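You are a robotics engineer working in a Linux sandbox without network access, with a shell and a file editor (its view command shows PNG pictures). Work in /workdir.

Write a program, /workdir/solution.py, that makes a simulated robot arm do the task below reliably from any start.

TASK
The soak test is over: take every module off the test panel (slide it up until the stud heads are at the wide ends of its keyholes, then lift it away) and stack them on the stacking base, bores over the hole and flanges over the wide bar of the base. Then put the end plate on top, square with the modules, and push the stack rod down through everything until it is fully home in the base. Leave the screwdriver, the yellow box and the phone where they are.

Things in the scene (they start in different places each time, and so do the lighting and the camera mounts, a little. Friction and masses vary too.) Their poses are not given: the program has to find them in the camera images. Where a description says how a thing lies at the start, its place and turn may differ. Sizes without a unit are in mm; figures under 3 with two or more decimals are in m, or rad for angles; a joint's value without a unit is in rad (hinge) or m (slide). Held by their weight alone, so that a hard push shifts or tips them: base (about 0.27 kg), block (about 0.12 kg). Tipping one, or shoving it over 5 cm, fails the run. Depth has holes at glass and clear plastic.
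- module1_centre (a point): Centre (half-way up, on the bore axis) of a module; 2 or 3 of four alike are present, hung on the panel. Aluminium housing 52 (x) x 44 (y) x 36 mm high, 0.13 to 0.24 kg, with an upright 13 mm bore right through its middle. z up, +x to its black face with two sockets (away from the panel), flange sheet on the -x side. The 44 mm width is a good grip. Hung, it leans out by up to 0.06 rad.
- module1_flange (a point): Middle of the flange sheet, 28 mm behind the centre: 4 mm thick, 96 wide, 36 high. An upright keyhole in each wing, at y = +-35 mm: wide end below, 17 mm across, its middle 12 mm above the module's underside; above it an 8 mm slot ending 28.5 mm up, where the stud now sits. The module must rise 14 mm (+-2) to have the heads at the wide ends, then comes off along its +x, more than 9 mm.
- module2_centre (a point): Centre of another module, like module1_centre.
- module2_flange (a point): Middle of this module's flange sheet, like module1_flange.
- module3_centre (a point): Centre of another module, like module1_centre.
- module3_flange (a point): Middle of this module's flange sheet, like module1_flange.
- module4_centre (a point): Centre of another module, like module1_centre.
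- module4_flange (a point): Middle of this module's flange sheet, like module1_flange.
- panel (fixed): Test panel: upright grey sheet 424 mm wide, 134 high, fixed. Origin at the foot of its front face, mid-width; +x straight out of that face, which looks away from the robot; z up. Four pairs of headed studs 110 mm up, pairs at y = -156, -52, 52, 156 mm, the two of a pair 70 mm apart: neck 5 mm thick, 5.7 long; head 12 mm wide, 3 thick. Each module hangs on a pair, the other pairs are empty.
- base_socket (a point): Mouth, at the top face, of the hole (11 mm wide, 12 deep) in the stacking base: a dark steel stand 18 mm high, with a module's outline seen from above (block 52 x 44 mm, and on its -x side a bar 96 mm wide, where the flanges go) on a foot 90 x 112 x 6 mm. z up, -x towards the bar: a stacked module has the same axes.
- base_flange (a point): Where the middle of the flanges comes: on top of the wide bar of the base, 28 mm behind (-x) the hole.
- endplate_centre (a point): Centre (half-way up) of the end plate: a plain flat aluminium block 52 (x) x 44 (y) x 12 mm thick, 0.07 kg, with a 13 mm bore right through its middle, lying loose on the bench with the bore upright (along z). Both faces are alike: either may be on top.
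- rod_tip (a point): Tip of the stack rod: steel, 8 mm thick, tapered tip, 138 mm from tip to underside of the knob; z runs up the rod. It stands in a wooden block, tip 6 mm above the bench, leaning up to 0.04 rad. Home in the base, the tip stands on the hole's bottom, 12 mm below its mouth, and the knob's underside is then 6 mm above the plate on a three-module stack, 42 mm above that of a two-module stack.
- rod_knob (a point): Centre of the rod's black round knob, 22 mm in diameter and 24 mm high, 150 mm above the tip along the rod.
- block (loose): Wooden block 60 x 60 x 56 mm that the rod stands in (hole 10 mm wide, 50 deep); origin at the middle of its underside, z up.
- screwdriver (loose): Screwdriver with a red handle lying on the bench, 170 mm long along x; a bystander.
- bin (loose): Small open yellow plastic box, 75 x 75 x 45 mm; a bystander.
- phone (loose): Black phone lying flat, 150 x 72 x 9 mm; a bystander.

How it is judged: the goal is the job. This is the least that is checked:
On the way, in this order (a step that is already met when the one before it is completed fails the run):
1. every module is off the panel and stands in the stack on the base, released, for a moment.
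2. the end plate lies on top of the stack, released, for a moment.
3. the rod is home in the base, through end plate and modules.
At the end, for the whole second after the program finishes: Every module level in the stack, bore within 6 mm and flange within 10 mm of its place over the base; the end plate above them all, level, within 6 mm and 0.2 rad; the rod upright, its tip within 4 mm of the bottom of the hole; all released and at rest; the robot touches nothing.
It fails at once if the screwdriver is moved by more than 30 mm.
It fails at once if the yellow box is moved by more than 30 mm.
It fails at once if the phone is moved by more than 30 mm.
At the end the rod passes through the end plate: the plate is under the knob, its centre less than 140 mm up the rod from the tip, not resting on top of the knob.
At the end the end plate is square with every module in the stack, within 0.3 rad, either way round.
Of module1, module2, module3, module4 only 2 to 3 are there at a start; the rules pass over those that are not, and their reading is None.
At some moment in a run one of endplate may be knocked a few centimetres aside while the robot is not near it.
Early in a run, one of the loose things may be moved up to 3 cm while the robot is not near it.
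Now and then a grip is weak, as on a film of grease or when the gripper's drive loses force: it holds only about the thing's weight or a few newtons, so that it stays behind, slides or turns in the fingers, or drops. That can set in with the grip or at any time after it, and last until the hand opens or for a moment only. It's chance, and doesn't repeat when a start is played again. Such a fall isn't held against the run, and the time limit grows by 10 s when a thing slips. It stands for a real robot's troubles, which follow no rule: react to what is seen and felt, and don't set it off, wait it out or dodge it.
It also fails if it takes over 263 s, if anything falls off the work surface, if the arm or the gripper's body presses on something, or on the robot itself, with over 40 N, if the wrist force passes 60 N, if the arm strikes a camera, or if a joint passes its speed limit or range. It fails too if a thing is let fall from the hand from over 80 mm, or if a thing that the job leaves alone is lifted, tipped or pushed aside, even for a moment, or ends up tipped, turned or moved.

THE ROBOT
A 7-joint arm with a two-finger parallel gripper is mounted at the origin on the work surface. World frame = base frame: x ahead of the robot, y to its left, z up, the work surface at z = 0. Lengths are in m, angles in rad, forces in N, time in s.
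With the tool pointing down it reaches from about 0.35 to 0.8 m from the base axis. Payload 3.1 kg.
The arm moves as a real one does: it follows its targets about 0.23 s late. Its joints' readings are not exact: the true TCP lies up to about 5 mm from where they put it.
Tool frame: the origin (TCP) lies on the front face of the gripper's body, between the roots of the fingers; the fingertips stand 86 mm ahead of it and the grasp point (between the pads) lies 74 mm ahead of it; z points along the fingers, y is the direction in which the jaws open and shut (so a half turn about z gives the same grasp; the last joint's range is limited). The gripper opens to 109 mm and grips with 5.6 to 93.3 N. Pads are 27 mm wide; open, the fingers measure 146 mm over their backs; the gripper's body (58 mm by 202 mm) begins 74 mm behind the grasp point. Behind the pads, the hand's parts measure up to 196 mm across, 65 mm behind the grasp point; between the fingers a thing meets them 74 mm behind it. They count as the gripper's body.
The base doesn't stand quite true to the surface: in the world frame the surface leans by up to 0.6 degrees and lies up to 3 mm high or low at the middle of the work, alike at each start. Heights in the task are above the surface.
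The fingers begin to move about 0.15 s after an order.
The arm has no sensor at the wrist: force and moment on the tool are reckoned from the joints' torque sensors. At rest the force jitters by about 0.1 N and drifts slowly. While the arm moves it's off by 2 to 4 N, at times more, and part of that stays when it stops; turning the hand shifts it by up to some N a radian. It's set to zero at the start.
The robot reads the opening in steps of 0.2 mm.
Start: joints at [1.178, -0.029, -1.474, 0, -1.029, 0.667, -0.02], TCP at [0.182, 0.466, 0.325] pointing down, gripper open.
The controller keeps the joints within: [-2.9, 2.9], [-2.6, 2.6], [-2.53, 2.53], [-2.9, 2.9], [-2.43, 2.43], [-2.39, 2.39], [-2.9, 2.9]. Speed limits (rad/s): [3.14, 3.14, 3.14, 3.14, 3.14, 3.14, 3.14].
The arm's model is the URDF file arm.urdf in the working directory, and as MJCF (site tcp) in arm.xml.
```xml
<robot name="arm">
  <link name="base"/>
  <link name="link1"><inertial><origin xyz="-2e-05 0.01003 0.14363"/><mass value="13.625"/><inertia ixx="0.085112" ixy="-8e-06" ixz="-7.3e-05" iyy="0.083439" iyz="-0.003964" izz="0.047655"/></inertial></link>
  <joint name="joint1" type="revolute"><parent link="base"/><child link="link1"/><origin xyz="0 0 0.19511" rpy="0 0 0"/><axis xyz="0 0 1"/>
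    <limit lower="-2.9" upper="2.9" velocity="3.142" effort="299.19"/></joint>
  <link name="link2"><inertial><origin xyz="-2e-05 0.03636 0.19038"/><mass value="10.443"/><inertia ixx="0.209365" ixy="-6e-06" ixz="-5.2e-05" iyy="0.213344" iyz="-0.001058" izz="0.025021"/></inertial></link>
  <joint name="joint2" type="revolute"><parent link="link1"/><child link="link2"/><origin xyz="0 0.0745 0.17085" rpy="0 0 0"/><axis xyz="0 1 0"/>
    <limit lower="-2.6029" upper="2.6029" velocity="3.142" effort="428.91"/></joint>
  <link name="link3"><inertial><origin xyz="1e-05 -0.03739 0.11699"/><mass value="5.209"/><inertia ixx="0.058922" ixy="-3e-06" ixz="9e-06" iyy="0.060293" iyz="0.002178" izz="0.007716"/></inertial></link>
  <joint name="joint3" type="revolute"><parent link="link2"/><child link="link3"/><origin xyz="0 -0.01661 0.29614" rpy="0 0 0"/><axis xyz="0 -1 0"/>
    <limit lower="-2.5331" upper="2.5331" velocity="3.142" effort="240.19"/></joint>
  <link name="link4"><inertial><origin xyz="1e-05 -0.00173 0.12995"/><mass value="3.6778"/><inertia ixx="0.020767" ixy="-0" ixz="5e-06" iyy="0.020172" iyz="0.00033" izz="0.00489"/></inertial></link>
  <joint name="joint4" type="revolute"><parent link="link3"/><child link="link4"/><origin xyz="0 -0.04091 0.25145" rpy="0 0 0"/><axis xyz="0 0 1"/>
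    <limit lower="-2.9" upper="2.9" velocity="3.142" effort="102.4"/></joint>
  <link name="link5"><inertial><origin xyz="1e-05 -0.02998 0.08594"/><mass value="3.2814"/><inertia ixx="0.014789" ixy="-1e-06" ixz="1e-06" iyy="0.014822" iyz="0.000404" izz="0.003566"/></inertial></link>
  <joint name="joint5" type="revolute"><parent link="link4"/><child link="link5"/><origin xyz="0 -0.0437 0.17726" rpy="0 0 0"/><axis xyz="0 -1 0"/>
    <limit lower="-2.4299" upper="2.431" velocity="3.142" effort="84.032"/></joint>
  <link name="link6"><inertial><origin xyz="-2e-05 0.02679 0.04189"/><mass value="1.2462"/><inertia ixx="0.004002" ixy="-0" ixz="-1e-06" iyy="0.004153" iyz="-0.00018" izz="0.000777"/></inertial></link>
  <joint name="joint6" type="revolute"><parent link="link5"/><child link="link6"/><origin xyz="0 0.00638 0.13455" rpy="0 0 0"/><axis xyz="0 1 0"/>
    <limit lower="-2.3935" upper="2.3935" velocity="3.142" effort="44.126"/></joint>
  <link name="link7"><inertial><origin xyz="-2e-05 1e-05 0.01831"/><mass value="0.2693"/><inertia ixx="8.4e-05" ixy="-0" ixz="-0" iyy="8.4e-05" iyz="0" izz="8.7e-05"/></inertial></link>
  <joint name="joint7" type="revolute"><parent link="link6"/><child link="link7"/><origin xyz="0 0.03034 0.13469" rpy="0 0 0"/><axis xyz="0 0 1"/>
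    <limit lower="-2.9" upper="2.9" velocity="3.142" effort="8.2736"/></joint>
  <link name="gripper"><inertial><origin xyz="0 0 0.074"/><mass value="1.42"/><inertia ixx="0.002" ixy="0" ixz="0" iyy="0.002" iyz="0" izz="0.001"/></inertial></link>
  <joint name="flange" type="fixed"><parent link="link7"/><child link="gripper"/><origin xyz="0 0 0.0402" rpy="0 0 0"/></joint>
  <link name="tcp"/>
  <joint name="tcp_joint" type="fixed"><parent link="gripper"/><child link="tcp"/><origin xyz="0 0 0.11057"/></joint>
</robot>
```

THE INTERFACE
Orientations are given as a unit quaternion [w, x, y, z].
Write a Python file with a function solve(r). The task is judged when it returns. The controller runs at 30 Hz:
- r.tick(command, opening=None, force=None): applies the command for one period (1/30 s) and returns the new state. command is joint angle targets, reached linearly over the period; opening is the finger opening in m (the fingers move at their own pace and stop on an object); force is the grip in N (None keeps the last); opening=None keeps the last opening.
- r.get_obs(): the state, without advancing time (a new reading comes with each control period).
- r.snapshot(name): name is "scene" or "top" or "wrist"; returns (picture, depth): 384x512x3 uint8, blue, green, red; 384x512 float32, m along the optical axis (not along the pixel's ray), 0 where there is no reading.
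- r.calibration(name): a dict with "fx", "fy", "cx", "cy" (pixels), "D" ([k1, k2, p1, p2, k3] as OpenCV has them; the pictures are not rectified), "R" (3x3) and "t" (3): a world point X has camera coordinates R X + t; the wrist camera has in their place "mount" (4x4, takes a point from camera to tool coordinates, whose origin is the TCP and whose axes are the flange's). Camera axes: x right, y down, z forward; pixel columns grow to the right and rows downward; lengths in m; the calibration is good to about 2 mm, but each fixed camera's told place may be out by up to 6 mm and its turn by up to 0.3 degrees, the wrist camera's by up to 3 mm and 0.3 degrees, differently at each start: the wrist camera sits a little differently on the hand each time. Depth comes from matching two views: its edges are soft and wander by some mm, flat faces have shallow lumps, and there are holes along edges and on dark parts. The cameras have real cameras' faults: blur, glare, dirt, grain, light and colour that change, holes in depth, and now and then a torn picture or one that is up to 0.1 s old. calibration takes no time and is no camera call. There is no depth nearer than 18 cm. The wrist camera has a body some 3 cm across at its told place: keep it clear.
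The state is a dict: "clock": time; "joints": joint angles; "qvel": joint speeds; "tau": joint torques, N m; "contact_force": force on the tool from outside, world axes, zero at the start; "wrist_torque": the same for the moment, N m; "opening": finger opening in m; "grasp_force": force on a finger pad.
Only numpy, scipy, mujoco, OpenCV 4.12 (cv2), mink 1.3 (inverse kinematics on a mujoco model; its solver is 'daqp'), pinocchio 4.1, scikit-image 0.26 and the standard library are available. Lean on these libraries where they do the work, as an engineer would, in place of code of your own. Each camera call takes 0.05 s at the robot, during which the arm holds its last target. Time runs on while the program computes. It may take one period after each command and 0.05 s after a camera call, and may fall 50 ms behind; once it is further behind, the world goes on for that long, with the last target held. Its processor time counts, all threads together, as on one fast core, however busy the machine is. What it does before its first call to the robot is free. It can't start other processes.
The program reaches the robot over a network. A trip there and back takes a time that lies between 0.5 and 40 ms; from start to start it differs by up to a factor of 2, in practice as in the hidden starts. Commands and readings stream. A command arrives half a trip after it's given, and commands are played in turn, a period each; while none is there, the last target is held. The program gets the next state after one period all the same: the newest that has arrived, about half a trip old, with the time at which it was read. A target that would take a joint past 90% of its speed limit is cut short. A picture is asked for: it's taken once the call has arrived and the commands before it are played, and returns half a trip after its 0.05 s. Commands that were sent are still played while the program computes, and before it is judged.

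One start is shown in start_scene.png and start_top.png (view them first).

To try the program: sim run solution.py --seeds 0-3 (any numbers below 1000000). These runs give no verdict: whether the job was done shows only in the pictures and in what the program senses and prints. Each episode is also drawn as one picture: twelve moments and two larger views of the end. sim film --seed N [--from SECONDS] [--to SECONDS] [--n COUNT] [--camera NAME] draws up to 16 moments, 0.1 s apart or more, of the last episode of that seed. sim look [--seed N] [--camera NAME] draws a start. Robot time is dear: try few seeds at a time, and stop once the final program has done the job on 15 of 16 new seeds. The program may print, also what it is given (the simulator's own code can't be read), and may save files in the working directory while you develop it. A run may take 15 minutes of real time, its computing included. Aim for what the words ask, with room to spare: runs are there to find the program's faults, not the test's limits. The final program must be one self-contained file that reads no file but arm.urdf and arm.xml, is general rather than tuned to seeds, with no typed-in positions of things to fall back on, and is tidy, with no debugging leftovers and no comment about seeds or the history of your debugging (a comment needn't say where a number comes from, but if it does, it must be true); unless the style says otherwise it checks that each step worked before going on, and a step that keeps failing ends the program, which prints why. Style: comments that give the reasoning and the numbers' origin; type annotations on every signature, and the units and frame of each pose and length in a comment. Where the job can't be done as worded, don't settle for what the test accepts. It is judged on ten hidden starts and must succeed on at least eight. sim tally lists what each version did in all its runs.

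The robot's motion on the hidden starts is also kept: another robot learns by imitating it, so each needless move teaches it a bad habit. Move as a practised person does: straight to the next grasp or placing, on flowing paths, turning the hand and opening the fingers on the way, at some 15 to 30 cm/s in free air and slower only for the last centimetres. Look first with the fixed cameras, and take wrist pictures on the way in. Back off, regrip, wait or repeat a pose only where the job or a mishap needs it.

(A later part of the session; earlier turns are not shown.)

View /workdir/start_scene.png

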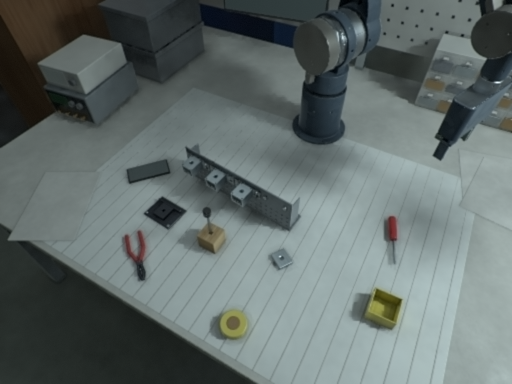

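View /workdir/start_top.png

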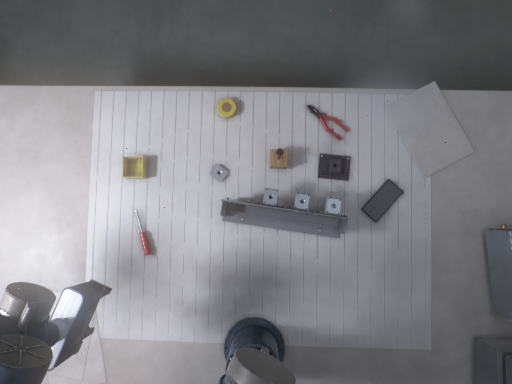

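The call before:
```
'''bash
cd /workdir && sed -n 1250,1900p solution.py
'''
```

```text
                        hand @ hand_screens(self.arm.state["opening"]))
        return Fit(np.linalg.inv(hand) @ fit.pose @ start, fit.support, fit.score)

    def see_load(self, view: View, hand: Array) -> bool:
        """Measure how the held thing sits in the fingers; False if it has moved, and to where
        cannot be told."""
        if self.held.kind is ROD:  # its round knob doesn't fix its lean, so that is always measured
            pose, count = fit_shaft(view, hand @ self.in_hand)
            if not count:
                pose, _ = max((fit_shaft(view, hand @ self.in_hand @ frame(pitch=swing))
                               for swing in sorted(np.arange(-7, 8) * 0.13, key=abs)), key=lambda fit: fit[1])
            self.in_hand = np.linalg.inv(hand) @ pose
            return True
        if abs(self.arm.state["opening"] - self.closed) > 1.5 * MM:
            return False
        # Any slip shifts it in the picture: 3 mm down the fingers look like 1.2 mm sideways.
        fit = self.fit_load(view, hand, self.in_hand, (2, 0.7, 0, 0, 0, 0))
        shift = abs((fit.pose - self.in_hand)[0, 3])
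        if self.held.kind is PLATE:
            # Its edges can be faint, or glint and so mislead by 1.4 mm, and they don't tell its
            # tilt. So unless the grip was felt to weaken, only a gross change counts.
            if self.weakened:
                return fit.support > SUPPORT and shift < 1.2 * MM
            if fit.support > SUPPORT and 1.5 * MM < shift < 4 * MM:
                self.in_hand = fit.pose
            return fit.support > 0.25 and shift < 4 * MM
        if fit.support > 0.35 and shift < 1.2 * MM and not self.weakened:
            return True
        # Flat pads let a module slide along them and turn about the jaws' axis, and nothing else.
        self.arm.queue.clear()
        best, self.weakened = fit, False
        for pitch, drop in product((0.0, -0.25, 0.25, -0.5, 0.5, -0.75, 0.75), (0.0, 7 * MM, 14 * MM)):
            start = frame(z=-drop, pitch=pitch) @ self.in_hand
            best = max(best, self.fit_load(view, hand, start, (2, 0.3, 3, 0, 80, 0)), key=lambda option: option.score)
            if best.support > 0.7:
                break
        if best.support > 0.55 and best.score > fit.score + 0.08:
            self.in_hand = best.pose
            return True
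        return fit.support > 0.3 and shift < 1.7 * MM

    # ---- moving

    def step(self) -> None:
        """Play one period, and watch for a bump or a lost load."""
        self.arm.tick()
        push = self.arm.force
        if np.linalg.norm(push) > BUMP:
            self.arm.halt()
            self.arm.route(shifted(self.arm.end, 4 * MM * push / np.linalg.norm(push)), CLOSE)
            for _ in range(15):  # giving way takes half a second
                self.arm.tick()
            raise Trouble("the hand bumped into something")
        if self.held and self.arm.state["grasp_force"] < 0.78 * self.held.kind.force:
            self.weakened = True
        if self.held and self.arm.state["opening"] < self.move.grip.width - 4 * MM:
            thing, pose, self.held = self.held, self.arm.hand @ self.in_hand, None
            if distance_between(thing.pose, pose) > 20 * MM:  # or else it has only stayed behind
                thing.pose, thing.lost = pose, True
            raise Trouble("it slipped out of the fingers")

    def play(self, until: Callable[[], bool], patience: float = 1.0) -> None:
        """Go on until a condition holds, or for at most `patience` (s) after the queue ran out."""
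        while not until() and patience > 0:
            patience -= PERIOD * (not self.arm.queue)
            self.step()

    def feel_down(self, limit: float, until: Callable[[], bool]) -> bool:
        """Go on until a condition holds or, which returns True, the hand is pushed up by `limit` (N)."""
        self.play(lambda: until() or self.arm.force[2] > limit)
        if self.arm.force[2] <= limit:
            return False
        self.arm.halt()
        return True

    def travel(self, goal: Array) -> None:
        """Queue the way to a world pose of the hand: straight in plan, turning on the way, and in
        height like a string pulled taut over what stands between."""
        start, end = coordinates(self.arm.end), coordinates(goal)
        length = np.linalg.norm((end - start)[:3]) + 0.1 * np.linalg.norm((end - start)[3:])
        share = np.linspace(0, 1, 4 + int(length / 0.018))
        way = start + np.outer(share, end - start)
        moving = hand_boxes(max(self.arm.opening, self.move.grip.span))
        if self.held:
            moving = np.concatenate([moving, self.in_hand @ self.held.kind.boxes])
        fixed = [self.obstacles(self.held), self.clutter, self.bench(18 * MM, self.base)]
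        if self.rod.parked and self.plate not in self.stack:  # it may have been moved since it was seen
            fixed.append([self.rod.pose @ box((-35, 35), (-35, 35), (-156, 12))])
        moving = np.array([frame(*waypoint) for waypoint in way])[:, None] @ moving
        axes, apart, extent = separations(moving[:, :, None], np.concatenate(fixed))
        gap = (np.abs(apart) - extent).max(axis=-1)
        # Where an end of the way is tighter than the margin, the room only has to grow from there.
        along = (share * length)[:, None, None]
        need = np.minimum(MARGIN, np.minimum(gap[0] + 0.08 * along, gap[-1] + 0.08 * (length - along)) - 1 * MM)
        rise = np.where(axes[..., 2] > 0.3, (need[..., None] + extent - apart) / (axes[..., 2] + 1e-9), np.inf)
        rise = np.where(gap < need, rise.min(axis=-1), 0).max(axis=(1, 2))
        floor = np.where(rise > 0, way[:, 2] + rise, -np.inf)
        way[1:-1, 2] = np.max([way[1:-1, 2], floor[:-2], floor[1:-1], floor[2:]], axis=0)
        i, corners = 0, []
        while i < len(way) - 1:
            i += 1 + int(np.argmax((way[i + 1:, 2] - way[i, 2]) / (share[i + 1:] - share[i])))
            corners.append(frame(*way[i]))
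        self.arm.route(np.array(corners), FAST)

    def home_in(self, goal: Callable[[], tuple[Array, Array]], see: Callable[[View, Array], bool], mouth: float,
                legs: Sequence[tuple[float, float]], hover: float = HOVER) -> bool:
        """Travel to a goal and start down the straight way into it, steering by wrist pictures;
        False if they don't show it. `goal` gives the hand's world pose and the direction it comes
        from, as `see` last left them. Contact can begin `mouth` (m) before it. `legs` are the way
        in: (m before the goal, m/s); it begins `hover` (m) before the mouth."""
        def before(distance: float) -> Array:
            """World pose of the hand `distance` (m) before the goal."""
            pose, axis = goal()
            return shifted(pose, distance * axis)

        def errors(hand: Array) -> tuple[float, float]:
            """How far (m) a world pose of the hand is before the goal, and how far off the way
            in; a turn counts by what it does 10 cm from the grasp point."""
            pose, axis = goal()
            offset = (hand - pose)[:3, 3]
            return offset @ axis, np.linalg.norm(np.cross(offset, axis)) + 0.1 * angle_between(hand, pose)

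        def within(distance: float, off: float) -> bool:
            """Whether the hand's two errors are under some limits (m)."""
            return bool(np.less(errors(self.arm.hand), (distance, off)).all())

        def go_in() -> None:
            """Queue the rest of the way in."""
            distance, _ = errors(self.arm.end)
            for end, speed in legs:
                if end < distance:
                    self.arm.route(before(end), speed)

        def look(tries: int) -> bool:
            """Take pictures until one shows the goal, and drop the way in, which is out of date."""
            for _ in range(tries):
                seen = see(*self.arm.look())
                self.arm.queue.clear()
                if seen:
                    return True
            return False

        hover += mouth
        for _ in range(3):
            self.travel(before(hover))
            go_in()
            self.play(lambda: within(hover + 10 * MM, 5 * MM))
            if not look(3):
                return False
            distance, off = errors(self.arm.end)
            if off < 18 * MM:
                break
            hover = max(distance, mouth + 35 * MM)  # it has been moved: go over, and look again
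        self.arm.route(before(max(distance - off / 2, mouth + 10 * MM)), 1.5 * NEAR)
        go_in()
        # The second picture is the sharp one: the hand now moves only along the way in, so the
        # moment at which it was taken tells only on the depth. If the two disagree, one was stale.
        self.play(lambda: within(mouth + 24 * MM, 1 * MM) or within(mouth + 16 * MM, np.inf))
        first = before(0.0)
        if look(2) and distance_between(first, before(0.0)) > 2.5 * MM:
            look(1)
        distance, off = errors(self.arm.end)
        if off > 4 * MM:  # too much to make up on the move
            self.arm.route(before(max(distance, mouth + 12 * MM)), NEAR)
            self.play(lambda: self.arm.arrived(2 * MM))
        else:
            self.arm.route(before(distance - 1 * MM), NEAR)
        go_in()
        return True

    # ---- choosing

    def rests(self, thing: Thing) -> list[tuple[Array, float]]:
        """World poses off the stack, with their costs (rad), in which a thing may be set down to
        take it anew: the rod in its block, the others on bare bench, upright if the grip
        allows it. If not, the plate is let topple from a steep lean, and a module goes on its
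        flange, from where it can be stood up in one more move, or else is just turned by a quarter."""
        if thing.kind is ROD:
            return [(self.block @ frame(z=100 * MM, yaw=yaw_of(self.base) - yaw_of(self.block) + turn), 0.0)
                    for turn in ROD.turns]
        if thing.kind is PLATE:
            leans = [(frame(), 6.0), *((frame(**{axis: tilt}), 9.0) for axis in ("pitch", "roll") for tilt in (1.0, -1.0))]
        else:
            leans = [(frame(), 6.0), (frame(pitch=-np.pi / 2), 10.0)]
        turns = [(frame(yaw=yaw_of(self.base) + k * np.pi / 4) @ lean, cost) for lean, cost in leans for k in range(8)]
        if thing.kind is MODULE:
            turns += [(frame(yaw=yaw) @ shifted(thing.pose, -thing.pose[:3, 3]), 14.0) for yaw in (1.6, -1.6)]
        poses = [(frame(z=-lowest(turn @ thing.kind.boxes)) @ turn, cost) for turn, cost in turns]
        return [(spot @ pose, cost) for spot in self.spots for pose, cost in poses]

    def is_due(self, thing: Thing) -> bool:
        """Whether all that goes under a thing is on the stack, and the stack may grow."""
        under = {MODULE: 0, PLATE: len(self.modules), ROD: len(self.modules) + 1}[thing.kind]
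        return len(self.stack) >= under and self.boxed_in in (None, thing)

    def choose(self, thing: Thing) -> Move:
        """The move with the least turning of the hand and enough room at both ends; its cost is
        infinite if there is none. A thing that is held keeps its grip and is set down."""
        kind, due, best = thing.kind, not self.held and self.is_due(thing), Move(self.move.grip)
        places = [(self.seat(thing, turn), 0.0, turn, None) for turn in kind.turns if due]
        if not due or not (thing.parked or kind is ROD):
            places += [(pose, cost, 0.0, pose) for pose, cost in self.rests(thing)]
        if not places:
            return best
        poses, fees = np.array([place[0] for place in places]), np.array([place[1] for place in places])
        picks = thing.pose @ kind.hands  # world poses of the hand, grip by grip
        usable = np.flatnonzero(picks[:, 2, 2] > STEEPEST)
        if self.held:
            usable = np.array([kind.grips.index(self.move.grip)])
            picks[usable] = self.arm.end
        picks, puts = picks[usable], poses @ kind.hands[usable, None]
        costs = (kind.costs[usable] + turning(self.arm.end, picks))[:, None] + turning(picks[:, None], puts) + fees
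        costs[puts[..., 2, 2] < STEEPEST] = np.inf
        least, around = costs.min(axis=1), np.concatenate([self.obstacles(thing), self.clutter])
        near = around[room(thing.boxes[0], around) < 0.16]
        # Room and reach take long to work out, so go by rising cost and stop when no more can win.
        order, tried = np.argsort(least), 0
        for some in np.split(order, range(4, len(order), 40)):
            if least[some[0]] >= best.cost or (tried > 20 and np.isfinite(best.cost)):
                break
            extra = np.zeros((1, 1)) if self.held else np.array([
                crowding(picks[some], kind.spans[usable[some]] + spare, near, self.bench(thing.height, thing.pose))
                + (spare < SPARES[0]) for spare in SPARES])
            for _, i, squeeze, spare in sorted(zip(least[some] + extra.min(axis=0), some, extra.min(axis=0),
                                                   np.take(SPARES, extra.argmin(axis=0)))):
                if least[i] + squeeze >= best.cost or not (self.held or self.arm.reaches(picks[i])):
                    continue
                grip, options, tried = kind.grips[usable[i]], np.argsort(costs[i])[:12], tried + 1
                totals = costs[i, options] + squeeze + crowding(puts[i, options], grip.span + spare, around,
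                                                                self.bench(18 * MM, self.base))
                for total, k in sorted(zip(totals, options)):
                    if total < best.cost and self.arm.reaches(puts[i, k]):
                        best = Move(grip, spare, squeeze > 0.9, *places[k][2:], total)
        return best

    # ---- the steps

    def pick(self, thing: Thing) -> None:
        """Go to a thing and close the fingers on it."""
        def plan() -> None:
            """Settle the move, and open the fingers for it on the way."""
            self.move = self.choose(thing)
            if np.isinf(self.move.cost):
                raise thing.missed("the hand has no room to take it and put it down")
            self.arm.opening = self.move.grip.span + self.move.spare

        def goal() -> tuple[Array, Array]:
            """The grasp, reached along the fingers."""
            hand = thing.pose @ self.move.grip.hand
            return hand, hand[:3, 2]

        def see(view: View, hand: Array) -> bool:
            """Find the thing. While the fingers are still clear of it, another move may suit better.
            Beside the stack it may be hidden on the way in, so there the base stands in for it."""
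            if thing.by_base is not None:
                self.see_base(view, hand, thing)
                thing.pose = self.base @ thing.by_base
                return True
            if not (self.see_parked_rod(view, hand) if thing is self.rod and thing.parked
                    else self.see_resting(view, hand, thing)):
< truncated lines 261-382 >
...t there."""
        spot, doubts = self.move.spot, 0
        # A rod that keeps stopping short is tried 2 mm to each side in turn.
        nudge = frame(yaw=self.snags * np.pi / 2)[:3, 0] * 2 * MM * (thing.kind is ROD and self.snags > 1)

        def goal() -> tuple[Array, Array]:
            """The hand with the thing in its place, reached square to the bench. On bare bench the
            hand is held as at the grasp: a thing that has turned in it settles when let go."""
            if spot is None:
                hand = shifted(self.seat(thing, self.move.turn), nudge) @ np.linalg.inv(self.in_hand)
            elif thing.kind is ROD:
                hand = shifted(spot, carry(self.block, 100 * MM * UP) - spot[:3, 3]) @ np.linalg.inv(self.in_hand)
            else:
                hand = spot @ self.move.grip.hand
            return hand, self.base[:3, 2]

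        def see(view: View, hand: Array) -> bool:
            """Measure the load and its place in one picture, and see that the one can go onto the other."""
            nonlocal doubts
            if spot is not None and thing.kind is not ROD:
                return True
            if not self.see_load(view, hand):
                doubts += 1
                if doubts > 1:
                    raise Awkward("it has slipped in the fingers")
                return False
            if spot is not None:
                return self.see_block(view, hand)
            if thing.kind is ROD:
                if self.misfit(view, hand, self.plate) > 1.5 * PLAY:
                    self.arm.queue.clear()
                    if not self.stack_stands():
                        raise Awkward("the stack is not ready for it")
            elif not self.see_stack(view, hand):
                return False
            end, under = goal()[0], np.concatenate([self.base @ BASE_BOXES, *(other.boxes for other in self.stack)])
            body = room(end @ hand_boxes(self.move.grip.span + self.move.spare)[2:], self.obstacles(thing)).min()
            # Fingertips well past the thing's underside would land on the stack before it does.
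            if body < 3 * MM or room(end @ hand_boxes(0.0)[:2], under).min() < -4 * MM or not self.arm.reaches(end):
                raise Awkward("the hand cannot put it on the stack as it is held")
            return True

        if thing.kind is ROD:
            # Slowly into the hole's mouth and onto its bottom. A snag in between makes the knob
            # slide in its light grip.
            mouth = (len(self.modules) * 36 + 24 if spot is None else 50) * MM
            legs, limit = [(mouth + 28 * MM, NEAR), (mouth + 6 * MM, CLOSE), (mouth - 6 * MM, 2 * CREEP),
                           (20 * MM, CLOSE), (4 * MM, 2 * CREEP), (-8 * MM, CREEP)], 7.0
        else:
            sag = 20 * MM * self.slipped  # how much lower it may hang
            mouth, legs, limit = sag, [(sag + 28 * MM, NEAR), (sag + 5 * MM, CLOSE), (-8 * MM, CREEP)], 4.0
        if not self.home_in(goal, see, mouth, legs):
            raise Trouble("the wrist camera does not show its place")
        self.feel_down(limit, lambda: self.arm.arrived(1 * MM))
        short = (self.arm.hand - goal()[0])[2, 3]
        # The knob may have slid down the pads by as much as its height, so only a picture can tell
        # whether a rod that stops near the bottom is home.
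        self.snags += thing.kind is ROD and short > 5 * MM
        if thing.kind is ROD and short > 24 * MM:
            raise Trouble(f"it stopped {short / MM:.0f} mm short")
        if thing.kind is not ROD and short > 5 * MM and spot is None:
            raise Awkward(f"it stopped {short / MM:.0f} mm above the stack")
        thing.pose = self.arm.hand @ self.in_hand
        if spot is not None:
            thing.parked, thing.lean = thing.kind is ROD, frame()
            thing.height = 156 * MM if thing.parked else thing.kind.top
            # Unless it came down level, there's no telling how it settles.
            thing.lost = not thing.parked and (self.slipped or short > 5 * MM or thing.pose[2, 2] < 0.97)

    def let_go(self) -> None:
        """Open the fingers and start back along them; returns once the hand is on its way."""
        self.held = None
        self.arm.opening = min(max(self.move.grip.span + self.move.spare, self.arm.state["opening"] + 6 * MM), 0.108)
        opened = min(self.arm.state["opening"] + 2 * MM, self.arm.opening - 1 * MM)
        self.play(lambda: self.arm.state["opening"] > opened)
        start = self.arm.end
        self.arm.route(start @ frame(z=60 * MM), 0.16)
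        self.play(lambda: distance_between(self.arm.hand, start) > 15 * MM)

    def seated(self, thing: Thing, tolerance: float = PLAY) -> bool:
        """Whether a released thing is within `tolerance` (m) of its seat. A bad result is looked
        at again, as a picture may be torn."""
        pose = thing.pose
        for _ in range(3):
            thing.pose, misfit = pose, self.misfit(*self.arm.look(), thing)
            if misfit < tolerance:
                break
        thing.lost = bool(np.isinf(misfit))
        print(f"{thing.kind.name}: " + ("not on the stack" if thing.lost else f"{misfit / MM:.1f} mm from its seat"))
        return misfit < tolerance

    # ---- mishaps

    def stack_stands(self) -> bool:
        """Check the stack from the top down, and strike off whatever has been upset."""
        count = len(self.stack)
        while self.stack and not self.seated(self.stack[-1], 1.5 * PLAY):
            if not self.stack.pop().lost:  # it only sits askew, and hides what is under it
                break
        return len(self.stack) == count

    def look_down(self, x: float, y: float) -> tuple[View, Array]:
        """Bring the wrist camera over a world point (m), above all that stands on the bench. Returns
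        its picture and the hand's world pose, and notes where things may be set down."""
        hand = frame(x, y, 0.23, yaw_of(self.panel)) @ frame(-self.arm.mount[0, 3] + 15 * MM)
        hand[:2, 3] *= np.clip(np.hypot(*hand[:2, 3]), 0.39, 0.71) / np.hypot(*hand[:2, 3])
        self.travel(hand)
        self.play(lambda: self.arm.arrived(1.5 * MM))
        view, hand = self.arm.look()
        self.spots = bare_spots(view, np.array([x, y, 0.0]))
        return view, hand

    def find(self, view: View, hand: Array, thing: Thing) -> bool:
        """Find a lost thing in a wrist picture, however it lies, and note what stands around it."""
        base_seen = np.linalg.norm((hand - self.base)[:2, 3]) < 0.2 and self.see_base(view, hand)
        self.see_panel(view, hand)
        if thing is self.rod and np.linalg.norm((thing.pose - self.block)[:2, 3]) < 50 * MM:
            thing.parked = self.see_parked_rod(view, hand)
            if thing.parked:
                thing.lost = False
                return True
        # Colour and height part it from a box or a 9 mm phone that it has come to lie against.
        among = ~view.vivid() & (view.heights > (0.0 if thing is self.rod else 10.3 * MM))
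        screens = np.concatenate([self.obstacles(), self.screens(hand)])
        fits = [fit for points in strays(view, screens, among) if (fit := recognise(view, thing.kind, points, screens))]
        if not fits:
            return False
        self.note_rest(view, thing, max(fits, key=lambda fit: fit.score).pose)
        self.see_clutter(view, hand)
        if thing.kind is PLATE and thing.lean[2, 2] < 0.6:  # on edge, either face may serve as its top
            cost = self.choose(thing).cost
            other = replace(thing, pose=thing.pose @ frame(roll=np.pi), lean=thing.lean @ frame(roll=np.pi))
            thing.pose, thing.lean, other.pose, other.lean = other.pose, other.lean, thing.pose, thing.lean
            if self.choose(thing).cost > cost:
                thing.pose, thing.lean = other.pose, other.lean
        beside = base_seen and 40 * MM < np.linalg.norm((thing.pose - self.base)[:2, 3]) < 0.13 and not thing.parked
        thing.by_base = np.linalg.inv(self.base) @ thing.pose if beside else None
        return True

    def search(self, thing: Thing) -> None:
        """Look for a lost thing where it was last known, then all round (a rod may roll), and see
        whether it has upset the stack in falling."""
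        self.arm.opening = 100 * MM  # the fingers then hide least
        x, y = thing.pose[:2, 3]
        for dx, dy in ((0.0, 0.0), (-0.1, 0.12), (0.1, 0.2), (0.1, -0.2), (-0.1, -0.12), (-0.2, 0.0)):
            if self.find(*self.look_down(x + dx, y + dy), thing) or self.find(*self.arm.look(), thing):
                break
        else:
            raise GiveUp(f"the {thing.kind.name} is nowhere to be seen")
        covered = np.linalg.norm((thing.pose - self.base)[:2, 3]) < 40 * MM and thing.height > 50 * MM
        if self.stack and not covered and np.hypot(x - self.base[0, 3], y - self.base[1, 3]) < 0.1:
            if np.linalg.norm((self.arm.hand - self.base)[:2, 3]) > 0.17:
                self.look_down(*self.base[:2, 3])
            self.stack_stands()

    def note_rest(self, view: View, thing: Thing, pose: Array) -> None:
        """Take the world pose in which a thing has been found, naming its axes as the grips do."""
        if thing.kind is PLATE and pose[2, 2] < 0:  # both faces are alike
            pose = pose @ frame(roll=np.pi)
        if thing.kind is ROD:  # x up if it lies, and as the base's if it stands
            along = np.linalg.inv(pose)[:3, :3] @ (self.base[:3, 0] if pose[2, 2] > 0.9 else view.normal)
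            pose = pose @ frame(yaw=np.arctan2(along[1], along[0]))
        thing.pose, thing.height = pose, float(view.height_of(pose[:3, 3]))
        thing.lost = thing.parked = False
        thing.lean = np.linalg.inv(view.level(*pose[:2, 3], thing.height, yaw_of(pose))) @ pose
        if thing.kind is MODULE:
            thing.parked = thing.height > 85 * MM and (np.linalg.inv(self.panel) @ pose)[0, 3] < 45 * MM and any(
                distance_between(pose, self.panel @ frame(y=slot) @ HUNG_AT) < 20 * MM for slot in SLOTS)
            if thing.parked and abs(thing.height - HUNG_AT[2, 3]) < 3 * MM:
                thing.height, thing.lean = HUNG_AT[2, 3], HUNG_LEAN
        if thing.lean[2, 2] > 0.998 and not thing.parked:  # level, as far as can be told
            thing.lean = frame()
        print(f"{thing.kind.name}: found {thing.height / MM:.0f} mm up, "
              f"tilted by {np.arccos(np.clip(thing.lean[2, 2], -1, 1)):.2f} rad")

    def recover(self, thing: Thing, trouble: Trouble) -> None:
        """After a failed step, get the hand free and ready for the next try."""
        self.arm.queue.clear()
        if not self.held:
            self.let_go()
            return
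        self.lift(thing)
        if thing is not self.rod:
            view, hand = self.look_down(*self.arm.hand[:2, 3])
            self.see_base(view, hand)
            self.see_clutter(view, hand)
        if isinstance(trouble, Awkward) or self.move.spot is not None:
            self.move, self.slipped = self.choose(thing), True
            if np.isinf(self.move.cost):
                raise GiveUp(f"there is nowhere to set the {thing.kind.name} down")

    # ---- the whole

    def next_thing(self) -> Thing:
        """What to work on: modules, end plate and rod in that order, but a thing that is held, or
        in the way on the stack or its base, comes first."""
        if self.held:
            return self.held
        left = [thing for thing in (*self.modules, self.plate, self.rod) if thing not in self.stack]
        modules = [thing for thing in left if thing.kind is MODULE]
        in_way = [thing for thing in left if not (thing.lost or thing.parked) and (
            self.in_bore(thing.pose) if thing is self.rod
            else np.linalg.norm((thing.pose - self.base)[:2, 3]) < (75 if thing in modules else 35) * MM)]
        if in_way:
            thing = max(in_way, key=lambda other: other.height)
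        elif self.boxed_in or len(modules) < 2:
            thing = self.boxed_in or left[0]
        else:  # the nearest, unless another one is where the hand will need room
            thing = min(modules, key=lambda m: -1 if m.lost else self.choose(m).cost + distance_between(m.pose, self.arm.end))
        if self.stack and not thing.lost and thing.by_base is not None and np.isinf(self.choose(thing).cost):
            print(f"{thing.kind.name}: the stack keeps the hand from it, so the top comes off for now")
            self.boxed_in, thing.lost = thing, True
            return self.stack.pop()
        return thing

    def deliver(self, thing: Thing) -> None:
        """One try at bringing a thing onto the stack, or else to where it can be taken better."""
        if thing.lost and not (thing is self.rod and self.in_bore(thing.pose) and self.see_pinned_rod(self.arm.look()[0])):
            self.search(thing)
            return
        thing.lost = False
        # A thing that slipped over its seat may have landed well.
        done = not self.held and distance_between(thing.pose, self.seat(thing)) < PLAY and self.is_due(thing) and self.seated(thing)
        if not done:
            if not self.held:
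                self.pick(thing)
                self.lift(thing)
            self.place(thing)
            self.let_go()
            done = self.move.spot is None and self.seated(thing)
        if done and (thing is not self.rod or self.stack_stands()):
            self.stack.append(thing)
            self.clutter, self.spots = self.clutter[:0], []

    def run(self) -> None:
        """Stack the modules, cap them with the end plate and pin them with the rod."""
        tries, thing, trouble = Counter(), self.modules[0], None
        while self.rod not in self.stack:
            try:
                if trouble:
                    self.recover(thing, trouble)
                thing, trouble = self.next_thing(), None
                self.deliver(thing)
            except Trouble as error:
                trouble = error
                print(f"{thing.kind.name}: {trouble}")
            tries[thing] += 1
            if tries[thing] == ATTEMPTS and thing not in self.stack:
                raise GiveUp(f"the {thing.kind.name} could not be stacked in {ATTEMPTS} tries")
        self.play(lambda: self.arm.arrived(1 * MM))


def solve(r: Any) -> None:
    """Do the task with the robot `r`, or print why it was given up."""
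    cv2.setNumThreads(1)  # all threads' processor time counts, so more of them gain nothing
    arm = Arm(r, mujoco.MjModel.from_xml_path("arm.xml"))
    for _ in range(3):  # a picture may be torn
        try:
            job = Job(r, arm)
            break
        except Trouble as trouble:
            print(f"first look: {trouble}")
    else:
        print("giving up: the things cannot be found")
        return
    try:
        job.run()
        print("done: the stack is built and the rod is home")
    except (Trouble, GiveUp) as trouble:
        arm.halt()
```

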